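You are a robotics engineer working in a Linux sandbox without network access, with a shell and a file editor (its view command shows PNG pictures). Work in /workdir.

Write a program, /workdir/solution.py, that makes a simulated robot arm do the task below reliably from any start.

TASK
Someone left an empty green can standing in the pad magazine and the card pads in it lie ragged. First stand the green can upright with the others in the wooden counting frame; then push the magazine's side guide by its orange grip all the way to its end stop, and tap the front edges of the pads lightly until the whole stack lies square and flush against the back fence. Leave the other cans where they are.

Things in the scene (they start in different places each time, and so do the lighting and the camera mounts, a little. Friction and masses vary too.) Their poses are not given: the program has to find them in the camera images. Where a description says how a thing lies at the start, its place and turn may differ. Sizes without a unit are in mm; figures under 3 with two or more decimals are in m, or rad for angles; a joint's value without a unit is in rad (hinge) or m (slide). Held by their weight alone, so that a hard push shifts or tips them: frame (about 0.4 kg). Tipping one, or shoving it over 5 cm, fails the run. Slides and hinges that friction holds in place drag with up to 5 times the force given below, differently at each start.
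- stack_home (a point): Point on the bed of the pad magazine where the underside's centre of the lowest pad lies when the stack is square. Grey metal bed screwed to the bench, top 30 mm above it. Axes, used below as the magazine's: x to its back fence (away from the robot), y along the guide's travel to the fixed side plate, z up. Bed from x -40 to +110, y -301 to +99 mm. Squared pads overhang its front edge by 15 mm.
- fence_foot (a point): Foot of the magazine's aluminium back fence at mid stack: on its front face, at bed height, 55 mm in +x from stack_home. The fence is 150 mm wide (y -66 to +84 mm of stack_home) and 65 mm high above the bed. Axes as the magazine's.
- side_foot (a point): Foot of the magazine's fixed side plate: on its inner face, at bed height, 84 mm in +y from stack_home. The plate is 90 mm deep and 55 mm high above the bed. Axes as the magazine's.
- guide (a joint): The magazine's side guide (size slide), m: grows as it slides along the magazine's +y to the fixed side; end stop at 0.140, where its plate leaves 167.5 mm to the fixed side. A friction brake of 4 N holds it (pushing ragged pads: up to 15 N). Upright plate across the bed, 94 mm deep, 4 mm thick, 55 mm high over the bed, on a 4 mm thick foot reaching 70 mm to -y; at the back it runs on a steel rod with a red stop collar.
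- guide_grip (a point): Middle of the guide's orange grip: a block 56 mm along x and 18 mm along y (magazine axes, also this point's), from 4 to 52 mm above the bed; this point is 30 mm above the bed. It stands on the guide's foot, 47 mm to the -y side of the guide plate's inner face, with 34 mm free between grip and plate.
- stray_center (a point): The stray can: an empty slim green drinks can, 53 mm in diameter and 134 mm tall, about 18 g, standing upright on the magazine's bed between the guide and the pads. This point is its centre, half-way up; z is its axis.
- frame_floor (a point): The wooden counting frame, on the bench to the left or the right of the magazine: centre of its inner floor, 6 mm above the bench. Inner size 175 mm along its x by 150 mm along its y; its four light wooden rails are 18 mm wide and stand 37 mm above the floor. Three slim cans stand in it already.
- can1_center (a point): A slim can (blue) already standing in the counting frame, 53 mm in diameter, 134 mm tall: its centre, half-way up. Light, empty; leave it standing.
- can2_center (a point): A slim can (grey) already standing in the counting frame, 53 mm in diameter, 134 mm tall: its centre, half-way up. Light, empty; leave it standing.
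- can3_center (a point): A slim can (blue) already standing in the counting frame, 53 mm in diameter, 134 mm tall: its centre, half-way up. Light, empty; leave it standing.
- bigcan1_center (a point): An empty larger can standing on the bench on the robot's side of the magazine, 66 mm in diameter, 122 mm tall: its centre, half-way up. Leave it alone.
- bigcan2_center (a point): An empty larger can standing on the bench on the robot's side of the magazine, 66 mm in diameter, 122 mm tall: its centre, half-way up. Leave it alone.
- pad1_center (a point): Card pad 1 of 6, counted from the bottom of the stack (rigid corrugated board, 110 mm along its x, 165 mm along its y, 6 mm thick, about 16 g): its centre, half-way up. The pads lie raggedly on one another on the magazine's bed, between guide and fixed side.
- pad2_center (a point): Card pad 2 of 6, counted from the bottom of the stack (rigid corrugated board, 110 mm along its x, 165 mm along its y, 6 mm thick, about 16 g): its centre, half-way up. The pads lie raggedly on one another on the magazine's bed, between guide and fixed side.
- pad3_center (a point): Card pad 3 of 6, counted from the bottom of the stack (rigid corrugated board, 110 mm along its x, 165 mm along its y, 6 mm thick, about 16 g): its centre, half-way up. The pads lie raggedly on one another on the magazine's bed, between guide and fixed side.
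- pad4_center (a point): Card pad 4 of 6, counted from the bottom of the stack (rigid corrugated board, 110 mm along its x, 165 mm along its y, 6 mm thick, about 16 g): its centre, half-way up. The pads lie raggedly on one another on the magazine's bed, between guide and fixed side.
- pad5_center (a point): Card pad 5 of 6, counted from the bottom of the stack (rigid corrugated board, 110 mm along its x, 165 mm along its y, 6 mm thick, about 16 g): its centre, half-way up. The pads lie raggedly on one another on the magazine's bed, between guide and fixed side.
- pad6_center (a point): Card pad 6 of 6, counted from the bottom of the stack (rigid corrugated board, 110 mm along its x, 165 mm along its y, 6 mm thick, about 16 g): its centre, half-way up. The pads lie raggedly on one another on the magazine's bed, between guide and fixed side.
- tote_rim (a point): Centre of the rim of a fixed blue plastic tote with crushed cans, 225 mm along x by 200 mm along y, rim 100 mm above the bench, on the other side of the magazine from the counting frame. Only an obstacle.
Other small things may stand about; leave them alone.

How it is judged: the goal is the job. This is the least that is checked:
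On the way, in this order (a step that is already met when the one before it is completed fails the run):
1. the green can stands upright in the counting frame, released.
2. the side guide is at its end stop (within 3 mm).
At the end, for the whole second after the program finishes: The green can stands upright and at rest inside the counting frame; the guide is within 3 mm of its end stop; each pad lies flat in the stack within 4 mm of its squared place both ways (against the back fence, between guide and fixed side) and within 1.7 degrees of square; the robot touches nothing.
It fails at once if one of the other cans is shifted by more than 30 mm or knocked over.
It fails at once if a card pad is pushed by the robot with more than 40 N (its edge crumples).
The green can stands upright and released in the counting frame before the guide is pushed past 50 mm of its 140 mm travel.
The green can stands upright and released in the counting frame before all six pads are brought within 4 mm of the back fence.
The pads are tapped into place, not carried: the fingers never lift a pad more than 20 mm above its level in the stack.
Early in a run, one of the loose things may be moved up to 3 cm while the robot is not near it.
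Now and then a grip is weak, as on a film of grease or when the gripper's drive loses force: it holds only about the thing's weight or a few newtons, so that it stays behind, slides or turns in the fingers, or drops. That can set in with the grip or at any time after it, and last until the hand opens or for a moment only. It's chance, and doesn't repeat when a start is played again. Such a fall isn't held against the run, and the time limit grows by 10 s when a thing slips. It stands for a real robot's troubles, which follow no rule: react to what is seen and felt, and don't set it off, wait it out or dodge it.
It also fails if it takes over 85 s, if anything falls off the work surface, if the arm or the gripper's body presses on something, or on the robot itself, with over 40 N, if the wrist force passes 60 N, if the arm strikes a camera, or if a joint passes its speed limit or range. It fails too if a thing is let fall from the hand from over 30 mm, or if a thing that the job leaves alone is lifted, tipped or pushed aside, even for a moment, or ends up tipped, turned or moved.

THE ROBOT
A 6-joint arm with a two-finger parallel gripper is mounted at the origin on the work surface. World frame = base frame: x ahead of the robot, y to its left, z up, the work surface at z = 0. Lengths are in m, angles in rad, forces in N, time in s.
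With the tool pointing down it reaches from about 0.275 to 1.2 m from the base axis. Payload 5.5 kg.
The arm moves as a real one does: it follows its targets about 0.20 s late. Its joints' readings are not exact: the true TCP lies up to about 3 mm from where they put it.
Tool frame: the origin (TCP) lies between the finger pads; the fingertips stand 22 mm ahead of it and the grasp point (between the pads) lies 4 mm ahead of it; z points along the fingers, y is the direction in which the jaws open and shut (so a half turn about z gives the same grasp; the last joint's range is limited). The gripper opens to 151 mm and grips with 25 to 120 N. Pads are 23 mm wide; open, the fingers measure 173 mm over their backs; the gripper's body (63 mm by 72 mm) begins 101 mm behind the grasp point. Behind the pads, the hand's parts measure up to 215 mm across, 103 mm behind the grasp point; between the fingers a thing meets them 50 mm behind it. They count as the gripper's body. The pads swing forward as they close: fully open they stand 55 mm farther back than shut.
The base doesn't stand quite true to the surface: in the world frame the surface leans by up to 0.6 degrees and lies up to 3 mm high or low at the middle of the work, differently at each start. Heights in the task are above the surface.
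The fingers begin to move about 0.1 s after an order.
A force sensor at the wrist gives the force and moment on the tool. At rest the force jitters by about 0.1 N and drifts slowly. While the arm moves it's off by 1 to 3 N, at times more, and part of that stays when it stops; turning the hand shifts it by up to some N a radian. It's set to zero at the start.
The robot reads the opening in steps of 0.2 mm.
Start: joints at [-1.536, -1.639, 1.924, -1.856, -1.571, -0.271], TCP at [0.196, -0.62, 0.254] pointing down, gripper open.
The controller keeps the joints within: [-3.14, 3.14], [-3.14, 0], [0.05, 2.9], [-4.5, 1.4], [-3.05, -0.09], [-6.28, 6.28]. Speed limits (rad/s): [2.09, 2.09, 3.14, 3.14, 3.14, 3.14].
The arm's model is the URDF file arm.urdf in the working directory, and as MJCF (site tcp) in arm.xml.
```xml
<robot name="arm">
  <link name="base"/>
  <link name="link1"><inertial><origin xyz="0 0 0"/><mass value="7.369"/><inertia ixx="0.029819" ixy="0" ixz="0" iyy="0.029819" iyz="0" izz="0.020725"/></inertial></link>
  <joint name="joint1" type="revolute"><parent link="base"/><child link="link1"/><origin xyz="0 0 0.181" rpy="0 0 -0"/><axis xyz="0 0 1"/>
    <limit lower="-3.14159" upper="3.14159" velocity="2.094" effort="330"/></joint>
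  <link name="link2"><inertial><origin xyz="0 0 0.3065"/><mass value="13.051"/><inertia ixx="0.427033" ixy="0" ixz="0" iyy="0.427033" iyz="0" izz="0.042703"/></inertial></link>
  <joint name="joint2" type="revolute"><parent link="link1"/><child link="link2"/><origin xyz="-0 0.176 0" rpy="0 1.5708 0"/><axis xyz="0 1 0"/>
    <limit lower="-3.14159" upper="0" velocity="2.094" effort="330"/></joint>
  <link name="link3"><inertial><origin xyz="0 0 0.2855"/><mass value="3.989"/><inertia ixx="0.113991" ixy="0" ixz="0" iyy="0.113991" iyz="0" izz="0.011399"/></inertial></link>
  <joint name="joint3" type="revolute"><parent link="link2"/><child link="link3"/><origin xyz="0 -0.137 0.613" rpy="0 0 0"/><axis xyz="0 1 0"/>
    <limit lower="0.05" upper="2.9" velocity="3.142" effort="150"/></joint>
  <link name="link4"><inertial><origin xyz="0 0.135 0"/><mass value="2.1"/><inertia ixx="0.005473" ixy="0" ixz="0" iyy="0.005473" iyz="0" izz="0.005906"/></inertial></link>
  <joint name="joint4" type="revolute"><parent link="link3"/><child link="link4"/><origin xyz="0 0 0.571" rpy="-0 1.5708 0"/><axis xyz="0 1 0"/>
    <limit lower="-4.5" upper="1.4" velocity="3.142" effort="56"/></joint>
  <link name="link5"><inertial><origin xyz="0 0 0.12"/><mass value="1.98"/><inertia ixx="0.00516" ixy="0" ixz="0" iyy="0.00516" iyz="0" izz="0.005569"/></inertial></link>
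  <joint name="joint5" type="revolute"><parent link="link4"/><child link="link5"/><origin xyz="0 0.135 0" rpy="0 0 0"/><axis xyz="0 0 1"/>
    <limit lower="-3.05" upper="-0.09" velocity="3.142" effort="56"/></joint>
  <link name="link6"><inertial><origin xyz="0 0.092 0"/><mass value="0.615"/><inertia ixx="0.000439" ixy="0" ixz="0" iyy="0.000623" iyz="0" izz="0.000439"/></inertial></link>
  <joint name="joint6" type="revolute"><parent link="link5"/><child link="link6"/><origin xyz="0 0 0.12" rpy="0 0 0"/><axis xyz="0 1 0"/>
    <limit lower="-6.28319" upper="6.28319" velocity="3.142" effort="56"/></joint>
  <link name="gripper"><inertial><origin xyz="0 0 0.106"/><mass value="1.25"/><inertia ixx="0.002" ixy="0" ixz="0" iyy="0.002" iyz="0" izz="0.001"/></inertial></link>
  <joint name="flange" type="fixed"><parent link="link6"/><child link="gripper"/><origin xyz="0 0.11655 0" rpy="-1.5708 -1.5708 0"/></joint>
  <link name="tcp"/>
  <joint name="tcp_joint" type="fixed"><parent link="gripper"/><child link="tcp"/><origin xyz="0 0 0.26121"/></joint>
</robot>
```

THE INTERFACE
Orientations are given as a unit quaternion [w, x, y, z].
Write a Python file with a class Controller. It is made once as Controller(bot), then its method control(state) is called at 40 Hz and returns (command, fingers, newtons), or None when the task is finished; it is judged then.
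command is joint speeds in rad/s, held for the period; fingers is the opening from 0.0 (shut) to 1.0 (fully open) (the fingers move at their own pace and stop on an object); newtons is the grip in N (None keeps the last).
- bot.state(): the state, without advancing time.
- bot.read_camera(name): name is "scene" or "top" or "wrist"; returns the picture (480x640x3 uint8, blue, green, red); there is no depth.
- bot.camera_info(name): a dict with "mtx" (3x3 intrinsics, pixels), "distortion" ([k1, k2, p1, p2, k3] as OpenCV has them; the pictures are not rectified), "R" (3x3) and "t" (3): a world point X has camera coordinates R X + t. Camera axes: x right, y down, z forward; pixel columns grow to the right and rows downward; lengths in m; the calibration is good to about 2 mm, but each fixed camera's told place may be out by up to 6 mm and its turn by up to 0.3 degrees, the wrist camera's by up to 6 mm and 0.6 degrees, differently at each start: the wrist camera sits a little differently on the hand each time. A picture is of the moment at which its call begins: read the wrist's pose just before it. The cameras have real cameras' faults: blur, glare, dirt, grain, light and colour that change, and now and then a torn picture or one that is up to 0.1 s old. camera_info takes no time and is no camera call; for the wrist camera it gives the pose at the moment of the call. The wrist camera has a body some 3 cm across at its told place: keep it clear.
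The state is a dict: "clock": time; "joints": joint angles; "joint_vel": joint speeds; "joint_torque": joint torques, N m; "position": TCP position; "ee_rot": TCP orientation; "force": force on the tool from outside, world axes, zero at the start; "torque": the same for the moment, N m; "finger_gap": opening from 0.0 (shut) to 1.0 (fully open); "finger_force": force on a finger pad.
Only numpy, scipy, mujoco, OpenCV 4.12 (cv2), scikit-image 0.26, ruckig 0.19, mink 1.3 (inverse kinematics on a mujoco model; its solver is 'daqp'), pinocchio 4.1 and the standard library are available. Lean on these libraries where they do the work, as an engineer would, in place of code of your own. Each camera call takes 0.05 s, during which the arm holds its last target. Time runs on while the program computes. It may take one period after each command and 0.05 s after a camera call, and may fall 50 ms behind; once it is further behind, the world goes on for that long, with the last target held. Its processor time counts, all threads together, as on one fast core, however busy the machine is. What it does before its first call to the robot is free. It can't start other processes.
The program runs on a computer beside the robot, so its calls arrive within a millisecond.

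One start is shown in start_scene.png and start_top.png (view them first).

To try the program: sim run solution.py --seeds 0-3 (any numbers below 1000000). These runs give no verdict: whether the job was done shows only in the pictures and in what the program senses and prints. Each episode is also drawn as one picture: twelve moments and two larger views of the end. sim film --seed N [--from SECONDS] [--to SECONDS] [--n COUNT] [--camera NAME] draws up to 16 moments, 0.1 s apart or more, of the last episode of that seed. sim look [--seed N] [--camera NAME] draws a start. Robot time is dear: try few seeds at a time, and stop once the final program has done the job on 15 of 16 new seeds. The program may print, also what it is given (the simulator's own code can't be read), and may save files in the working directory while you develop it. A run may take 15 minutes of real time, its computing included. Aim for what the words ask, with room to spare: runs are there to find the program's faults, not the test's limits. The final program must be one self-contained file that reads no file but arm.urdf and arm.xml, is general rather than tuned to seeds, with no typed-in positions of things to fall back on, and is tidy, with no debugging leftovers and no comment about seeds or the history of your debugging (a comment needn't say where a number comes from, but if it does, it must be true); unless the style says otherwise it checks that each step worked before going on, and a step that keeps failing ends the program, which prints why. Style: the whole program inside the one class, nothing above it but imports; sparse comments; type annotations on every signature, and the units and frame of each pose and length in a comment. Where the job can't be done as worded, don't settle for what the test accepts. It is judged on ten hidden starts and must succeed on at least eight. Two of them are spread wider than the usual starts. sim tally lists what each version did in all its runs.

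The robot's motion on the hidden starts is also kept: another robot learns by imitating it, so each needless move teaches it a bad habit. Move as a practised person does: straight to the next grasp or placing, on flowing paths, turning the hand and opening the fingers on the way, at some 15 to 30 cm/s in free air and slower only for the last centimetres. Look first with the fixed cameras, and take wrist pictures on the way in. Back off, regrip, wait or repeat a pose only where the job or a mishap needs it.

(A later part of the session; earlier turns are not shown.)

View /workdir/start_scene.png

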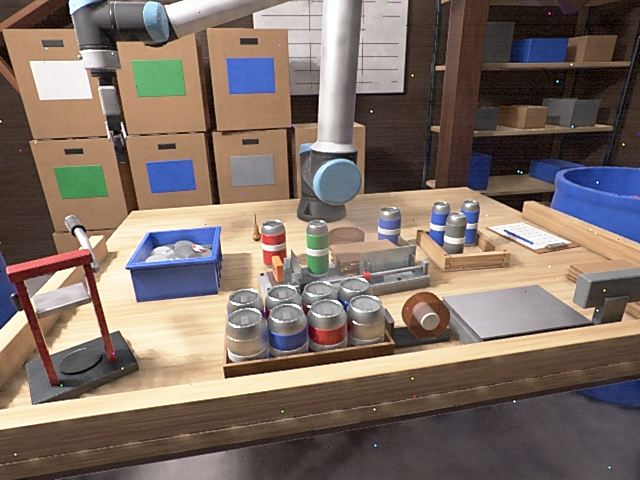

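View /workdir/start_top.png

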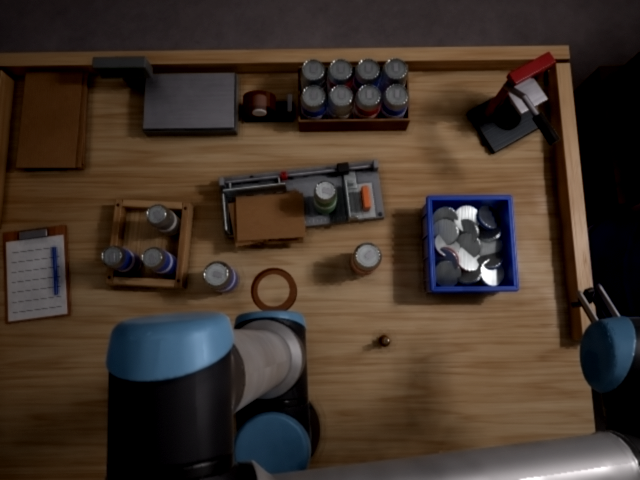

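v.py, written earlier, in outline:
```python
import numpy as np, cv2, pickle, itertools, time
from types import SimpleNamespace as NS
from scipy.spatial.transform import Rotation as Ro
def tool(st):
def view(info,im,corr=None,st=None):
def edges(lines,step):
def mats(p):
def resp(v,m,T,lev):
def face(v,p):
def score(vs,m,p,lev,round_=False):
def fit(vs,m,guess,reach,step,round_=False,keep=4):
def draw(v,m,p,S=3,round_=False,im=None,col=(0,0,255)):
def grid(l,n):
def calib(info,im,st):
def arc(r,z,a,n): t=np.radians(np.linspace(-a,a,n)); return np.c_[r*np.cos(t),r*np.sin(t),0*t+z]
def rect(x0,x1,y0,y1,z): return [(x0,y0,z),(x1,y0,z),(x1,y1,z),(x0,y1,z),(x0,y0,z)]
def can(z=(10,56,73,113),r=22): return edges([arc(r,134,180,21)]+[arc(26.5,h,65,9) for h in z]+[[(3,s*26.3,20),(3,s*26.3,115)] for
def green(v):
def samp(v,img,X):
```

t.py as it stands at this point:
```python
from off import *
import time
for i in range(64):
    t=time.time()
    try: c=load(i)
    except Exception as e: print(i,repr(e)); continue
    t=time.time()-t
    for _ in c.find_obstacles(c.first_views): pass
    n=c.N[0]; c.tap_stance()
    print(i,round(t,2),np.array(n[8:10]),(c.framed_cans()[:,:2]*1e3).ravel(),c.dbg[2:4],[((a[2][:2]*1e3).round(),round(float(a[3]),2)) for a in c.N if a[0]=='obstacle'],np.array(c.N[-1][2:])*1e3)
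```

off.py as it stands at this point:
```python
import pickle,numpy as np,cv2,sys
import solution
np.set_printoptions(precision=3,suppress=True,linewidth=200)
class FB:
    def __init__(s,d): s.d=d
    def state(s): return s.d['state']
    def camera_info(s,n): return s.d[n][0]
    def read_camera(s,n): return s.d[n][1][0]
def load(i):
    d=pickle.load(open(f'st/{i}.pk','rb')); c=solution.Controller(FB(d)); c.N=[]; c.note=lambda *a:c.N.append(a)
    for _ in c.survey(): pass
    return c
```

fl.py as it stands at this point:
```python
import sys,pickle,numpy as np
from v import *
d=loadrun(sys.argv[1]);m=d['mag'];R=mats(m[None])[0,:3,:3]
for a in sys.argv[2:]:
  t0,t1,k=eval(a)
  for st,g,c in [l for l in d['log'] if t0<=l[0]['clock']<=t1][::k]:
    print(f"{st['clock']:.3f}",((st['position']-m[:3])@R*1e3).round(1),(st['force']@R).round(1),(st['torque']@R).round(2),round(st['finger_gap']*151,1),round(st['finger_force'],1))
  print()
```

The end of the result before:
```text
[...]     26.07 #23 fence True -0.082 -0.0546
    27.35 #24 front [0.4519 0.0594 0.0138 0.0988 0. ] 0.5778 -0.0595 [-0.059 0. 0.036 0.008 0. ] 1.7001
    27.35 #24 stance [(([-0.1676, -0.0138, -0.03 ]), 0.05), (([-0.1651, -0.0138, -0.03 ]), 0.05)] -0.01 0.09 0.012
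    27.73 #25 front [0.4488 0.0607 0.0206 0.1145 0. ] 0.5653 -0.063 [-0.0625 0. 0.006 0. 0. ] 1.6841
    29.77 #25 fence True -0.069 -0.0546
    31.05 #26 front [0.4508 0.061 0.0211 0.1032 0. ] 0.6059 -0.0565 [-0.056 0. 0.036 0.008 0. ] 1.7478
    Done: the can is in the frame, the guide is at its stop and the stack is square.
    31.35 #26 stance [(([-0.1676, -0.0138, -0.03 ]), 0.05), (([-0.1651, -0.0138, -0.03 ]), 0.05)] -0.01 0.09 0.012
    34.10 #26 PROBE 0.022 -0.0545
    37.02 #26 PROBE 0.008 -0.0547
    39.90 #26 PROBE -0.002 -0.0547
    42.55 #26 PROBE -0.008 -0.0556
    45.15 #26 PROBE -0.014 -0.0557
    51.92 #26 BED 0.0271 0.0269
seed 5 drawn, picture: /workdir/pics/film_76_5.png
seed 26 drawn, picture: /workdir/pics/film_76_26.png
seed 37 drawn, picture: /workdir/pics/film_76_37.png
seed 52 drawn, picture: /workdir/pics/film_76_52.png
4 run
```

```bash
cd /workdir; cat > t.py <<'E'
from v import *
o=[loadrun(s)['pics'][-1][2] for s in (37,52,26)]+[p[2] for p in loadrun(5)['pics'][3:6]]
cv2.imwrite('m.png',grid(o,3))
E
python t.py
```

View /workdir/m.png

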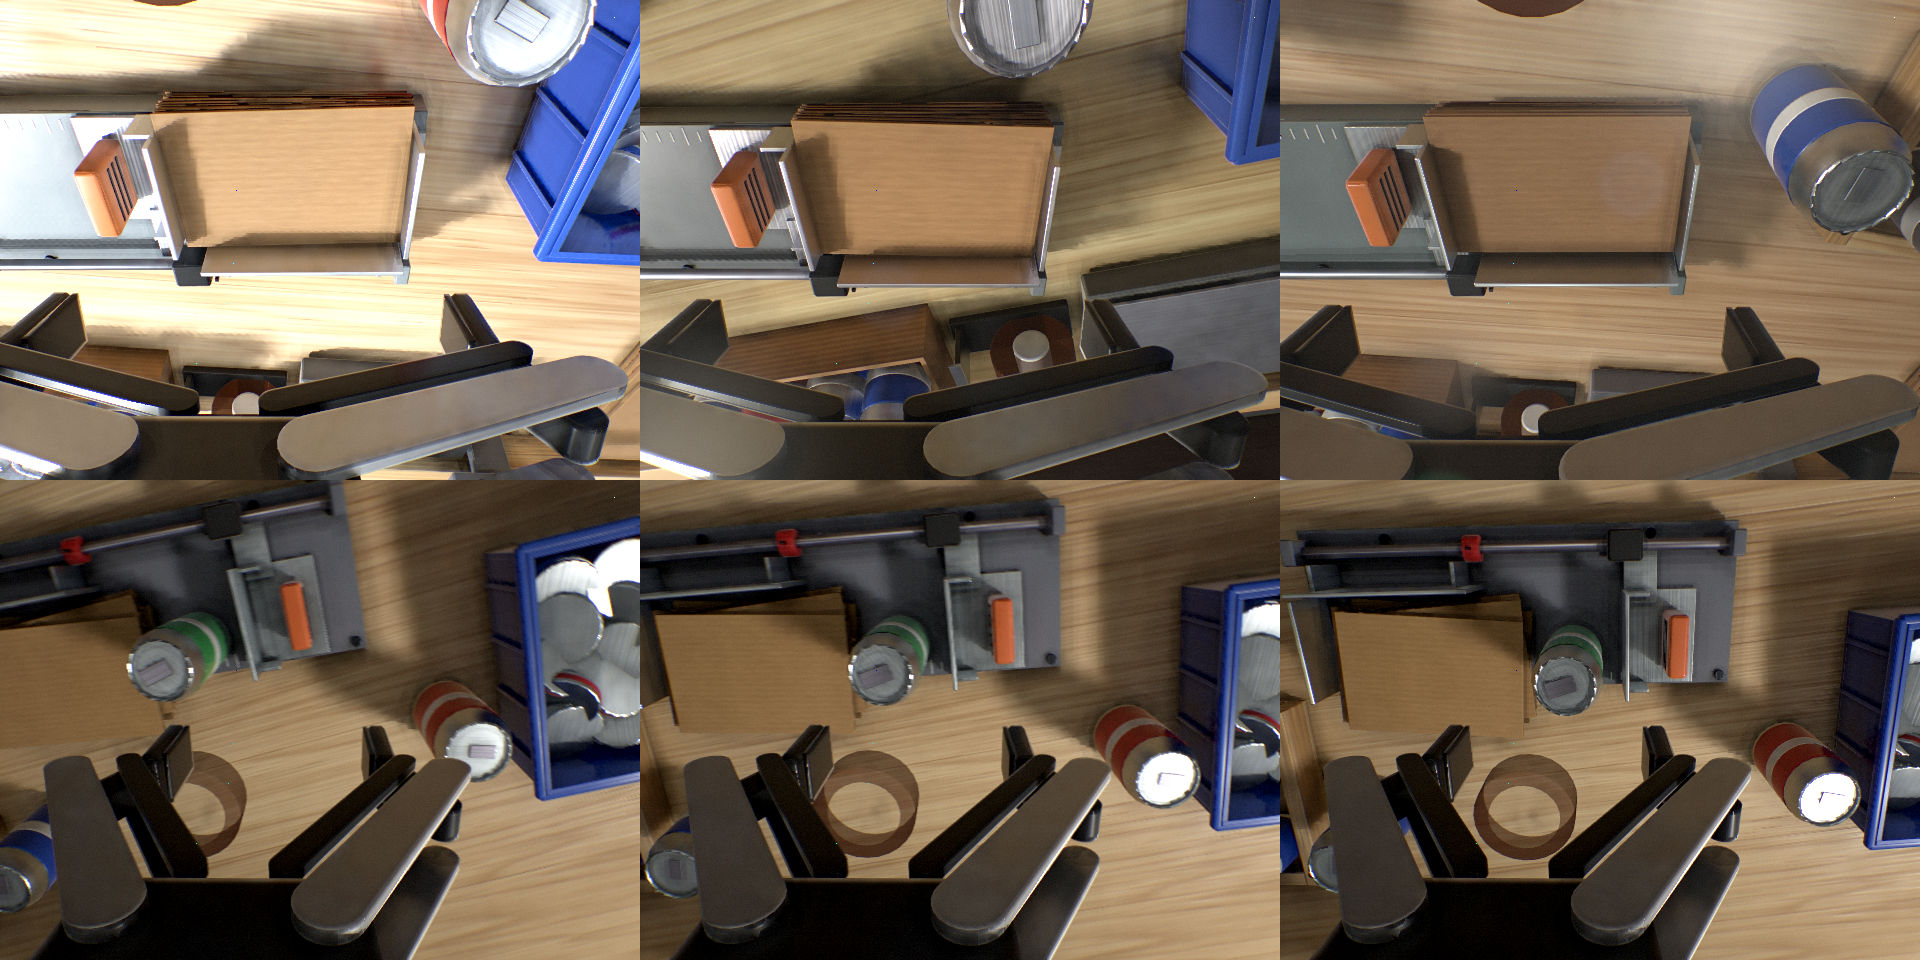

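```bash
cd /workdir; cat >> off.py <<'E'
import v
def runview(seed,k,c=None,d=None):
    d=d or v.loadrun(seed); n,i,im,st=d['pics'][k]
    c=solution.Controller(FB({'state':st,n:(i,[im])})); c.mount=d['mount']; c.magazine=d['mag']
    return c,c.picture(n)
def ortho(c,vw,p,z,x=(-75,70),y=(-100,100),S=4):
    Y,X=np.meshgrid(np.arange(y[1]*S,y[0]*S,-1)/S,np.arange(x[1]*S,x[0]*S,-1)/S)
    o=cv2.remap(vw.image,c.project(c.seen_from(vw,c.transform(p)),np.stack([X,Y,0*X+z],-1)/1e3),None,cv2.INTER_CUBIC)
    o=(255*(o/255)**.7).astype('u1')
    for xx in(-55,55):
        for yy in range(-80,85,10): cv2.circle(o,((y[1]-yy)*S,(x[1]-xx)*S),2,(255,0,0),-1)
    return o
E
cat > t.py <<'E'
from off import *
o=[]
for s in (37,52,26):
    c,vw=runview(s,-1); m,sc=c.fit_magazine(vw,np.vstack([c.magazine_outline,c.guide_outline+[0,.14,0]]),0.004); print(m,c.magazine,sc)
    o+=[ortho(c,vw,m,36),ortho(c,vw,m,0)]
cv2.imwrite('m.png',v.grid(o,2))
E
python t.py
```

View /workdir/m.png

```text
[0.4596 0.0831 0.0214 0.0956 0.    ] [0.4561 0.08   0.0268 0.1014 0.    ] 0.7216361165046692
[ 0.5775  0.001   0.0282 -0.2488  0.    ] [ 0.5728  0.0037  0.0253 -0.2466  0.    ] 0.7401547431945801
[0.4611 0.0601 0.0216 0.1103 0.    ] [0.4517 0.0633 0.0269 0.1026 0.    ] 0.7234318852424622
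```

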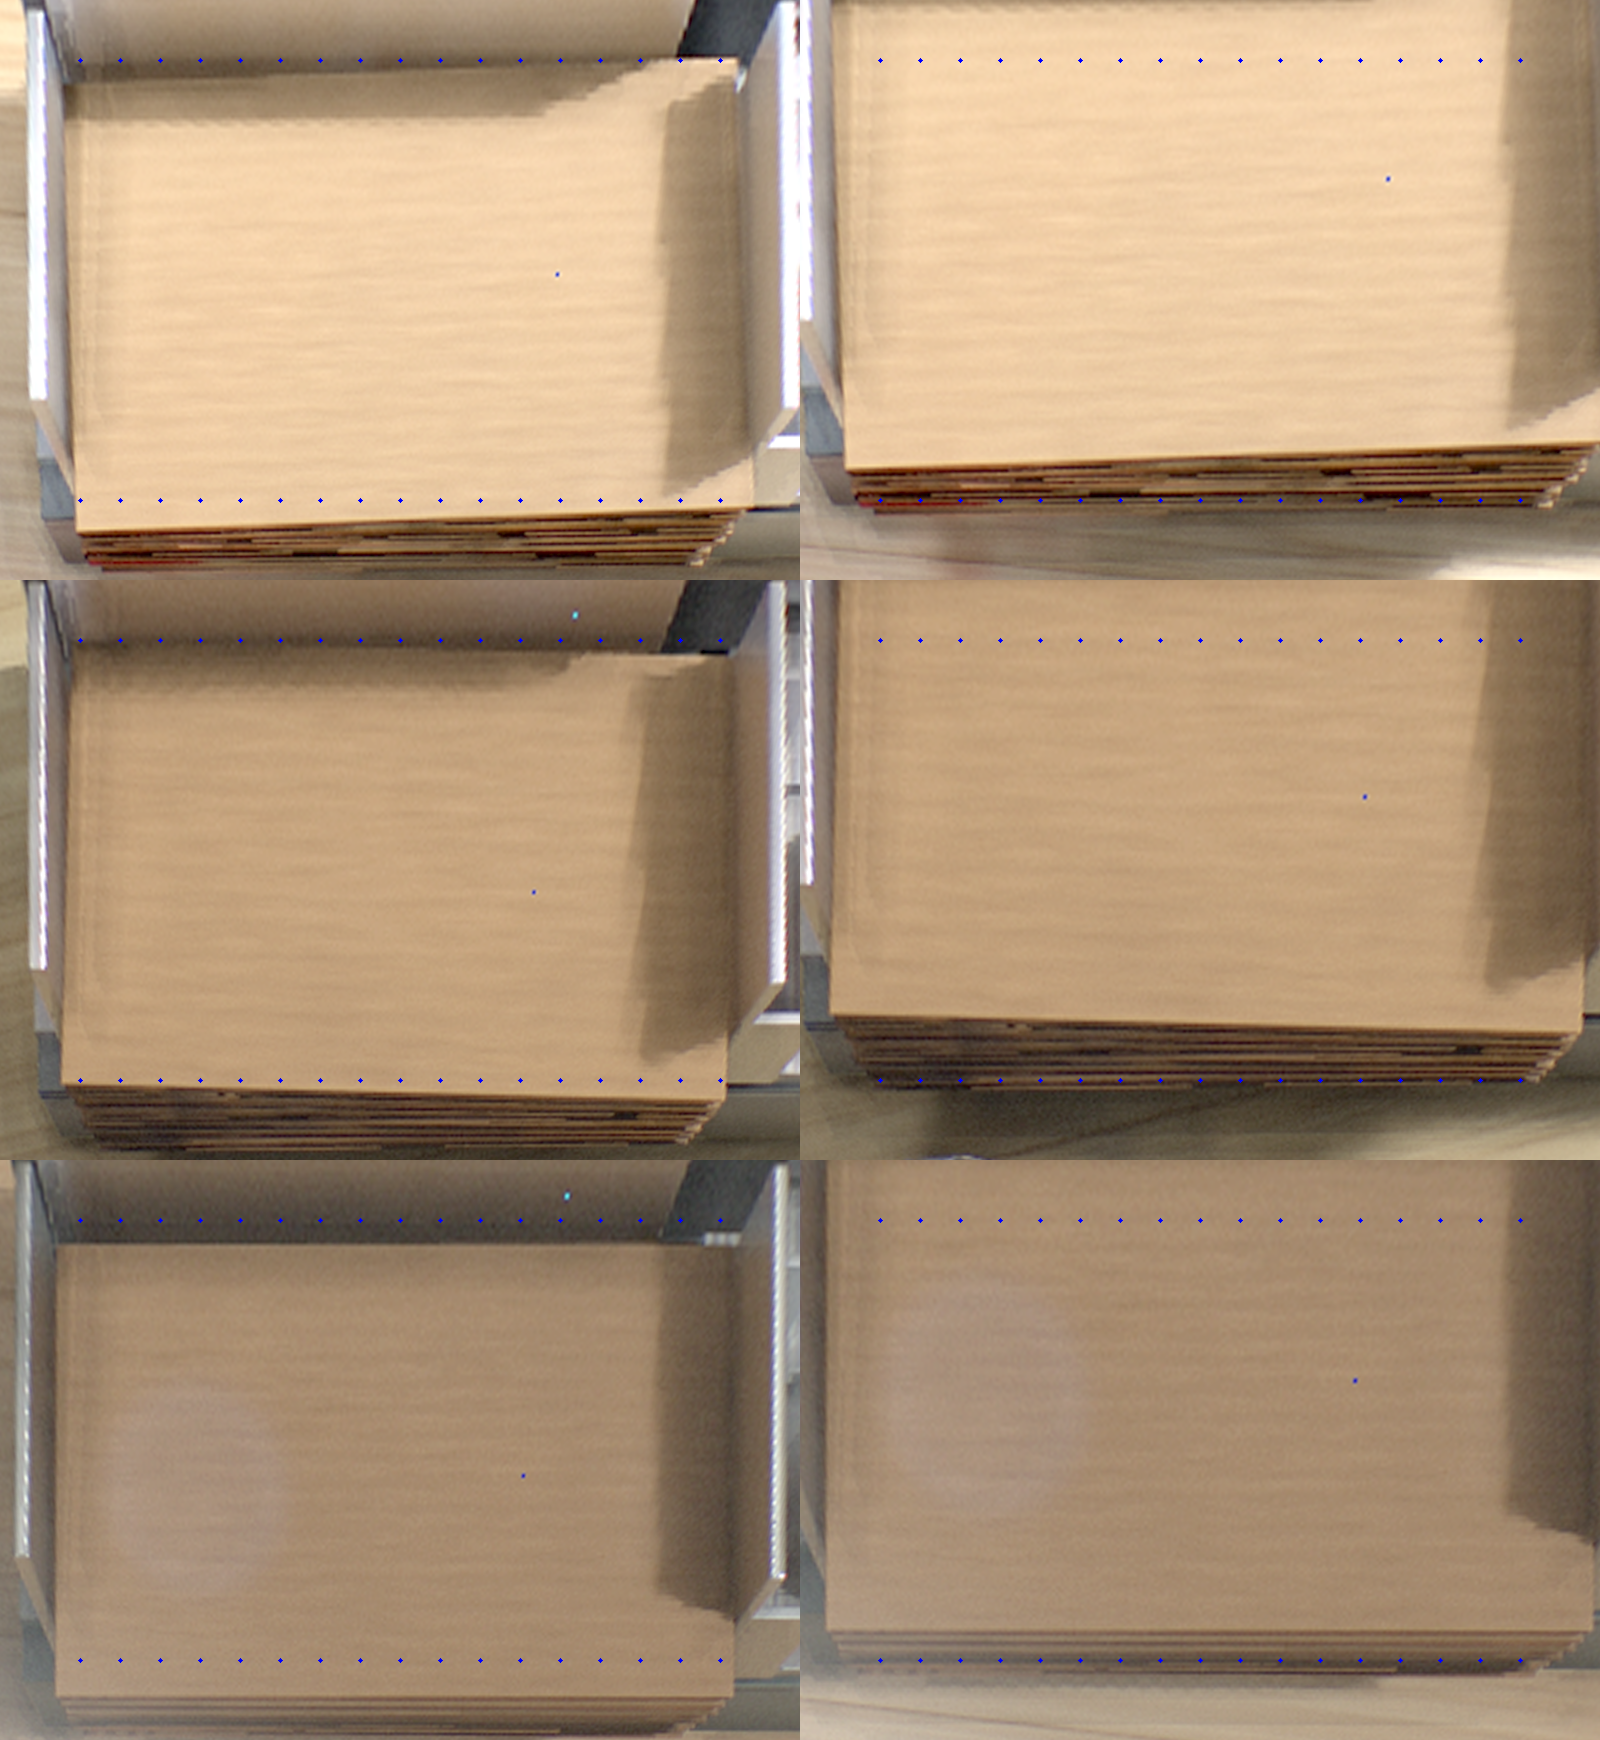

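```bash
cd /workdir; cat > t.py <<'E'
from off import *
o=[]
for s,k in ((37,14),(37,15),(37,17),(52,14),(52,15),(26,26)):
    c,vw=runview(s,k); m,sc=c.fit_magazine(vw,np.vstack([c.magazine_outline,c.guide_outline+[0,.14,0]]),0.004); print(m,c.magazine,sc)
    o+=[ortho(c,vw,m,36,x=(-95,70),y=(-115,115),S=3)]
cv2.imwrite('m.png',v.grid(o,3))
E
python t.py; sim film --seed 37 --from 21.5 --to 37 --n 16 --camera wrist; python fl.py 37 21.5,22.4,2 32.8,33.5,2 35,35.7,2
```

View /workdir/m.png

```text
[0.4497 0.0884 0.0259 0.1014 0.    ] [0.4561 0.08   0.0268 0.1014 0.    ] 0.7251461744308472
[0.4531 0.0794 0.021  0.1058 0.    ] [0.4561 0.08   0.0268 0.1014 0.    ] 0.6178387999534607
[0.453  0.0794 0.0212 0.1066 0.    ] [0.4561 0.08   0.0268 0.1014 0.    ] 0.6133861541748047
[ 0.573   0.0035  0.0273 -0.2474  0.    ] [ 0.5728  0.0037  0.0253 -0.2466  0.    ] 0.7217572331428528
[ 0.5716  0.0031  0.0273 -0.2404  0.    ] [ 0.5728  0.0037  0.0253 -0.2466  0.    ] 0.6359903812408447
[0.4509 0.061  0.0206 0.1032 0.    ] [0.4517 0.0633 0.0269 0.1026 0.    ] 0.5952743291854858
picture: /workdir/pics/part_1_37.png
21.517 [-71.6   0.   20.7] [-0.  -0.  -0.3] [0.   0.   0.01] 15.1 0.0
21.567 [-71.2   0.   20.2] [-0.   0.  -0.1] [-0.    0.01  0.  ] 15.1 0.0
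21.617 [-70.7   0.   20. ] [-0.1 -0.3 -0.1] [-0.01  0.    0.02] 15.1 0.0
21.667 [-70.3   0.   19.8] [ 0.2 -0.2 -0.3] [-0.01  0.01  0.01] 15.1 0.0
21.717 [-69.8   0.   19.8] [-0.1 -0.1 -0.4] [ 0.01  0.02 -0.  ] 15.1 0.0
21.767 [-69.3  -0.   19.7] [-0.2 -0.2 -0.1] [-0.    0.01  0.  ] 15.1 0.0
21.817 [-68.9  -0.   19.7] [-0.1 -0.4 -0.1] [-0.    0.02 -0.01] 15.1 0.0
21.867 [-68.4  -0.   19.7] [-0.  -0.2  0. ] [0.01 0.06 0.01] 15.1 0.1
21.917 [-68.1  -0.   19.6] [-4.6 -0.3  2.2] [-0.02  1.85  0.05] 15.1 2.4
21.967 [-68.    0.   19.4] [-8.1 -0.6  3.8] [-0.13  3.18  0.07] 15.1 4.2
22.017 [-67.9   0.   19.2] [-10.1  -0.7   4.6] [-0.14  3.91  0.07] 15.1 5.2
22.067 [-68.    0.   19.2] [-4.5 -1.   1.1] [-0.31  1.79  0.05] 15.1 2.3
22.117 [-68.2   0.   19.3] [ 0.3 -0.1 -0.4] [0.02 0.02 0.01] 15.1 0.1
22.167 [-68.7   0.   19.5] [ 0.5 -0.   0.1] [-0.   -0.07  0.  ] 15.1 0.0
22.217 [-69.8  -0.   19.6] [ 0.6 -0.2 -0.2] [-0.01 -0.04  0.01] 15.1 0.0
22.267 [-71.2   0.   19.6] [ 0.5  0.1 -0.1] [0.   0.01 0.01] 15.1 0.0
22.317 [-72.7   0.   19.9] [ 0.3 -0.1 -0.7] [0.   0.04 0.01] 15.1 0.0
22.367 [-74.    0.1  20.8] [-0.3 -0.2 -1. ] [-0.01  0.06  0.01] 15.1 0.0

32.817 [-70.1  -0.   13.6] [ 0.1  0.1 -0.2] [0.   0.01 0.01] 15.1 0.0
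32.867 [-69.9  -0.   13.6] [ 0.2 -0.1 -0.2] [-0.  0.  0.] 15.1 0.0
32.917 [-69.6  -0.   13.6] [ 0.2  0.  -0.1] [-0.    0.03 -0.  ] 15.1 0.0
32.967 [-69.4  -0.   13.6] [-0.  -0.1 -0.2] [0.01 0.02 0.01] 15.1 0.0
33.017 [-69.1  -0.   13.6] [-0.2 -0.  -0.1] [0.   0.11 0.  ] 15.1 0.0
33.067 [-69.    0.   13.6] [-2.8 -0.3  0.4] [-0.05  1.02  0.06] 15.1 0.0
33.117 [-69.    0.   13.4] [-4.3 -0.3  0.3] [-0.1   1.61  0.08] 15.1 0.0
33.167 [-68.9   0.1  13.3] [-6.2 -0.6  0.4] [-0.15  2.35  0.08] 15.1 0.0
33.217 [-69.    0.1  13.3] [-3.8 -0.7  0.2] [-0.13  1.47  0.06] 15.1 0.0
33.267 [-69.1   0.   13.3] [-0.7 -0.5 -0.3] [-0.09  0.37  0.01] 15.1 0.0
33.317 [-69.3   0.   13.5] [ 0.4 -0.4 -0.1] [ 0.   -0.03 -0.01] 15.1 0.0
33.367 [-70.    0.   13.5] [ 0.4 -0.3  0. ] [ 0.   -0.02  0.01] 15.1 0.0
33.417 [-70.7   0.   13.6] [ 0.4 -0.2 -0. ] [0.   0.03 0.  ] 15.1 0.0
33.467 [-71.3   0.   13.6] [ 0.  -0.  -0.2] [-0.    0.02 -0.  ] 15.1 0.0

35.017 [-70.2  -0.    7.6] [ 0.  -0.3 -0.1] [-0.01  0.01 -0.  ] 15.1 0.0
35.067 [-70.   -0.    7.6] [ 0.  -0.5  0.2] [-0.01  0.02 -0.  ] 15.1 0.0
35.117 [-69.7  -0.    7.6] [-0.2 -0.4  0. ] [0.   0.04 0.01] 15.1 0.0
35.167 [-69.5  -0.    7.6] [-0.1 -0.4  0.1] [-0.01  0.02  0.  ] 15.1 0.0
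35.217 [-69.2   0.    7.6] [-0.1 -0.5  0.2] [-0.03  0.06 -0.  ] 15.1 0.0
35.267 [-69.1   0.    7.6] [-2.9 -0.7  0.8] [-0.07  0.99  0.05] 15.1 0.0
35.317 [-69.    0.    7.5] [-4.4 -0.9  0.8] [-0.08  1.53  0.09] 15.1 0.0
35.367 [-69.    0.1   7.3] [-6.2 -0.9  1. ] [-0.16  2.14  0.1 ] 15.1 0.0
35.417 [-69.    0.1   7.3] [-3.5 -0.9 -0.5] [-0.17  1.23  0.07] 15.1 0.0
35.467 [-69.1   0.    7.4] [-0.4 -0.6 -0.2] [-0.02  0.16  0.02] 15.1 0.0
35.517 [-69.4   0.    7.5] [ 0.  -0.6  0.1] [-0.01 -0.03 -0.01] 15.1 0.0
35.567 [-70.    0.    7.5] [-0.1 -0.6  0. ] [-0.01 -0.01 -0.  ] 15.1 0.0
35.617 [-70.7  -0.    7.6] [-0.5 -0.5 -0.1] [-0.01  0.03 -0.02] 15.1 0.0
35.667 [-71.4   0.    7.6] [-0.1 -0.5  0.1] [-0.    0.04 -0.01] 15.1 0.0
```

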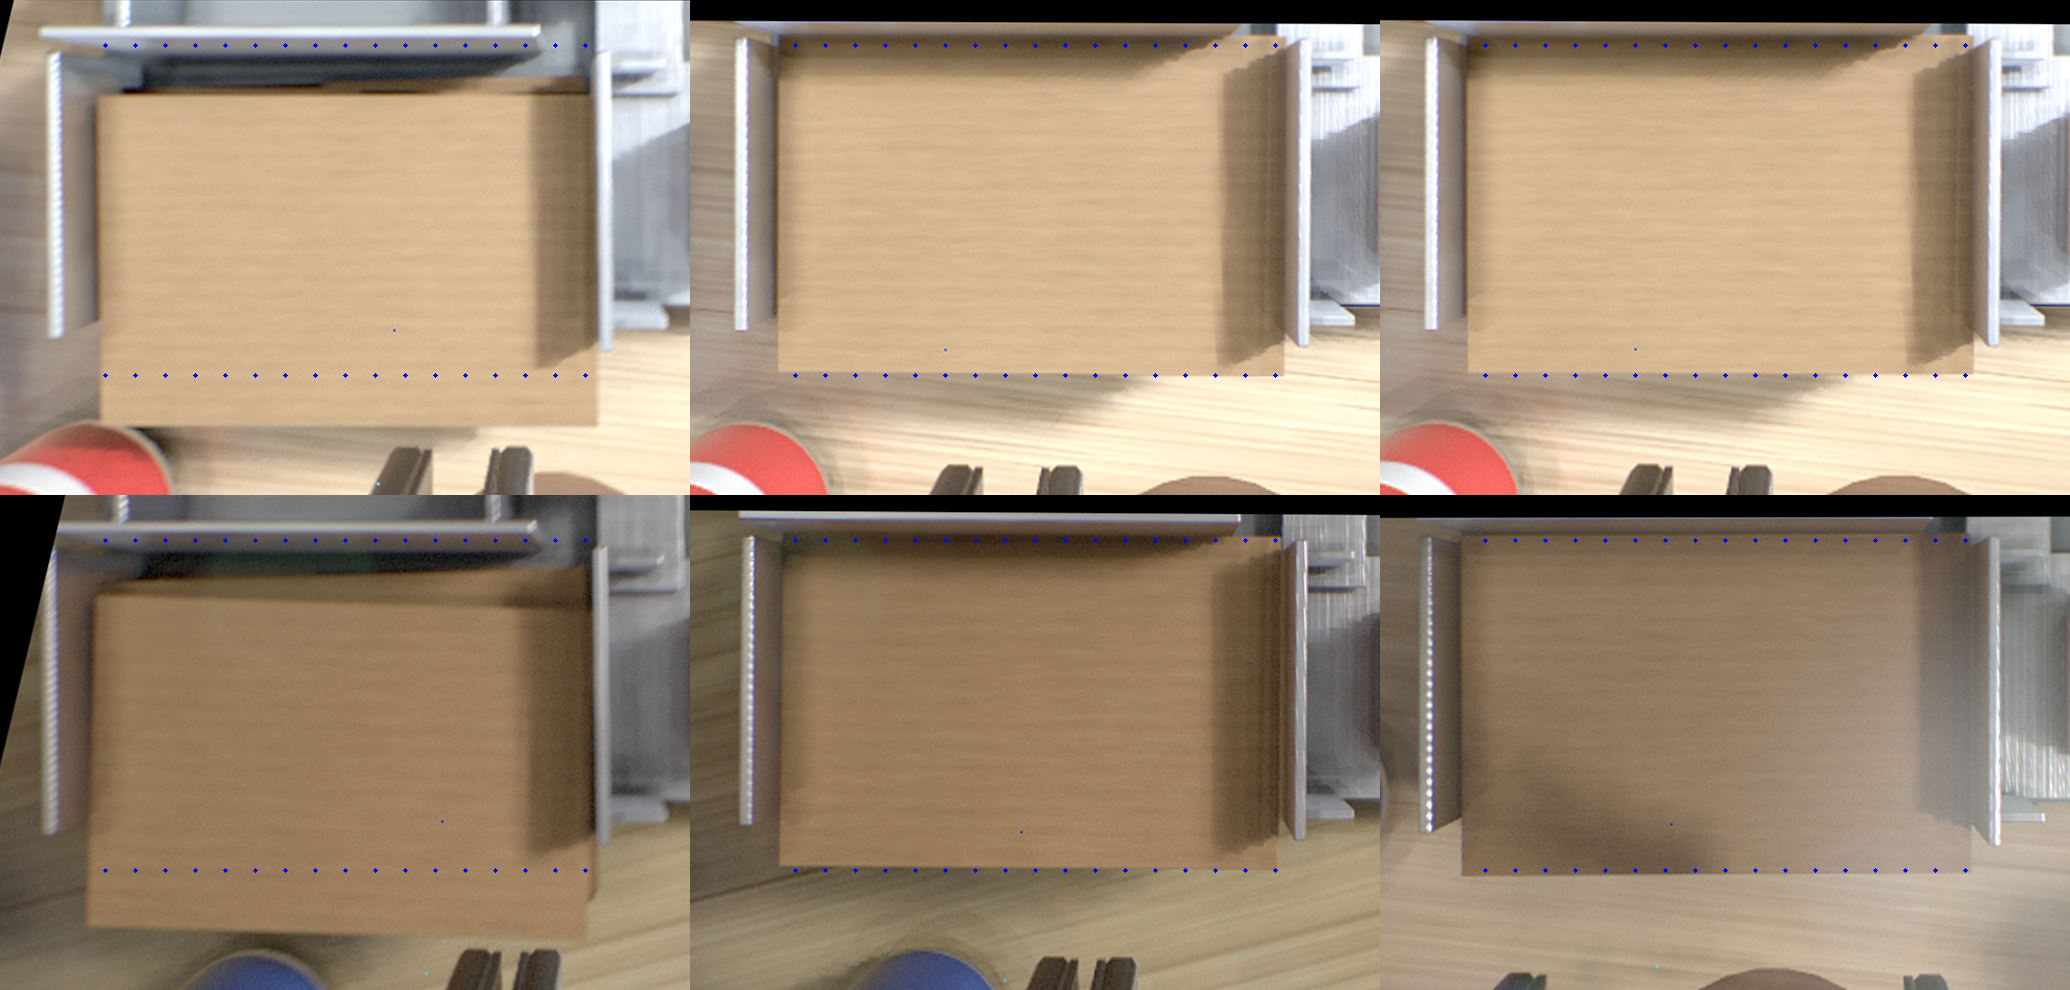

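View /workdir/pics/part_1_37.png

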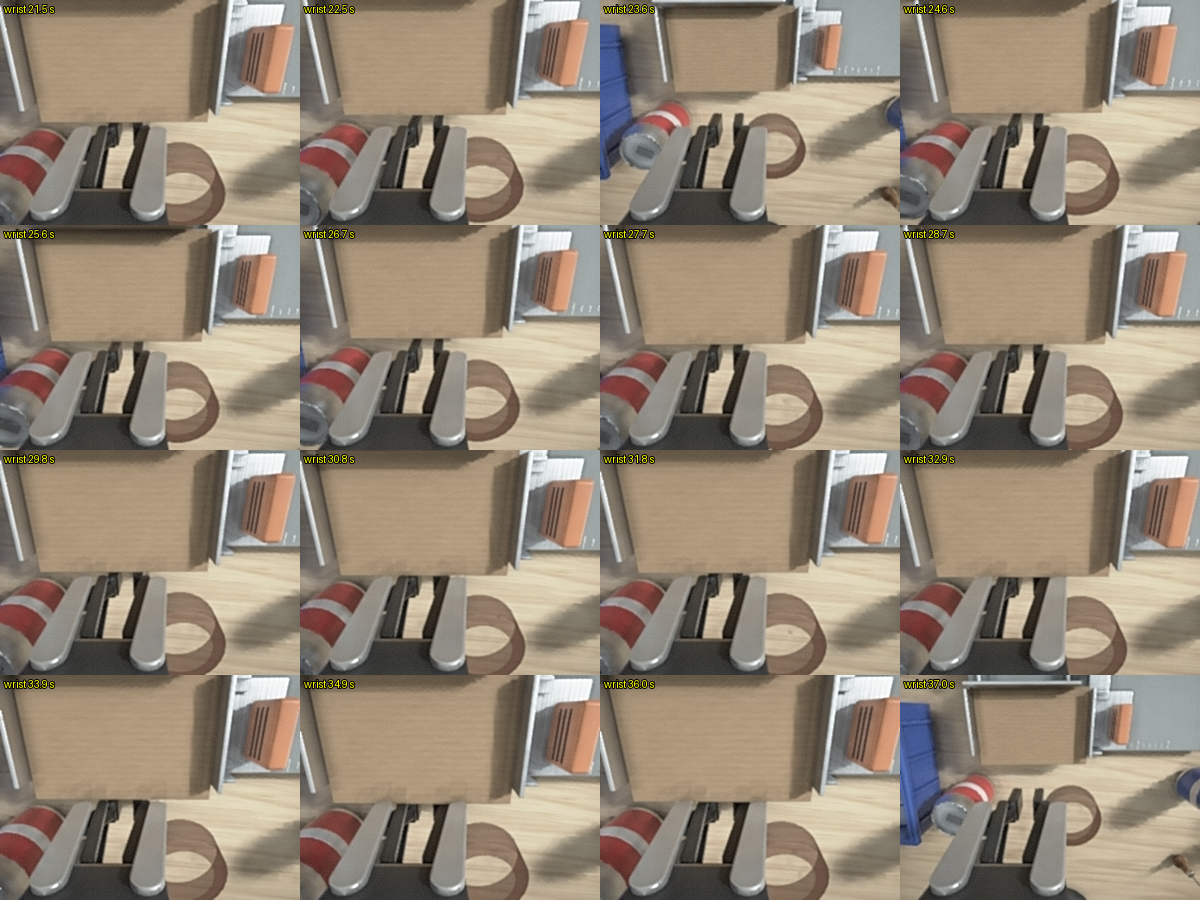

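```bash
cd /workdir; sim film --seed 37 --from 36.5 --to 48 --n 16 --camera wrist; python fl.py 37 43,48.2,10
```

View /workdir/pics/part_2_37.png

```text
picture: /workdir/pics/part_2_37.png
43.017 [  10.4 -220.4  193.3] [ 0.1 -0.2  0.8] [0.   0.01 0.01] -0.0 0.0
43.267 [  10.1 -220.1  199.5] [ 0.1 -0.1 -0.1] [0.01 0.01 0.  ] 0.0 0.0
43.517 [  10.  -219.8  199.9] [ 0.2 -0.5 -0.1] [-0.04  0.03  0.  ] 18.3 0.0
43.767 [   9.  -212.9  198.4] [-0.3 -0.3 -0.4] [-0.07 -0.01  0.01] 58.4 0.0
44.017 [   6.8 -195.6  194.4] [ 0.4 -0.2  0.4] [-0.03 -0.11  0.  ] 98.4 0.0
44.267 [   4.1 -176.1  190. ] [ 0.1 -0.4  0.1] [-0.12 -0.18  0.  ] 137.1 0.0
44.517 [   1.4 -156.3  185.5] [0.3 0.3 0.7] [-0.25 -0.21 -0.01] 150.9 0.0
44.767 [  -1.4 -136.6  181. ] [0.6 0.2 1.1] [-0.39 -0.16  0.01] 150.9 0.0
45.017 [  -4.2 -116.8  176.4] [ 0.3 -0.8  0.4] [-0.51 -0.03  0.01] 150.9 0.0
45.267 [ -6.8 -97.  172.1] [0.2 0.3 0.2] [-0.62  0.1  -0.  ] 150.9 0.0
45.517 [ -9.5 -77.3 167.6] [ 0.1 -0.2  0.6] [-0.64  0.31 -0.01] 150.9 0.0
45.767 [-12.2 -57.5 163.1] [ 0.1  1.1 -0.5] [-0.6   0.55 -0.02] 150.9 0.0
46.017 [-14.9 -37.7 158.6] [-0.2  0.1  0. ] [-0.47  0.79 -0.01] 150.9 0.0
46.267 [-17.5 -18.  153.8] [-0.3  0.3  0.2] [-0.22  0.97 -0.02] 150.9 0.0
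46.517 [-19.6  -3.5 150.5] [ 0.2  0.9 -0.3] [0.07 1.1  0.01] 150.9 0.0
46.767 [-20.   -0.2 150. ] [ 0.2  0.1 -0.2] [ 0.01  1.08 -0.  ] 150.9 0.0
```

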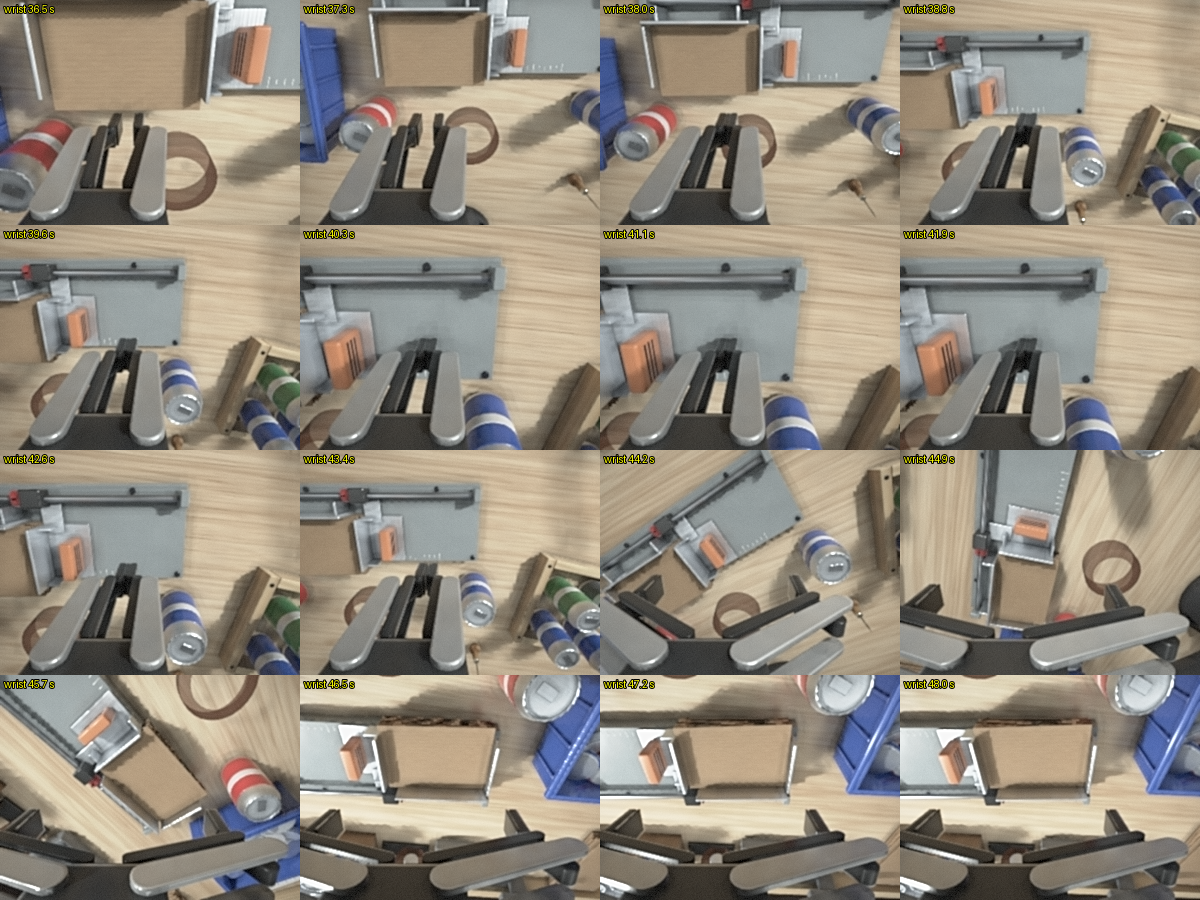

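```bash
cd /workdir; python -c "
import cv2,numpy as np
o=[cv2.resize(cv2.imread(f'pics/film_76_{s}.png')[720:960,60:460],None,fx=3,fy=3,interpolation=cv2.INTER_CUBIC) for s in (37,52)]
cv2.imwrite('m.png',np.vstack(o))"; sim film --seed 37 --from 46.5 --to 48.1 --n 2 --camera wrist
```

View /workdir/m.png

```text
picture: /workdir/pics/part_3_37.png
```

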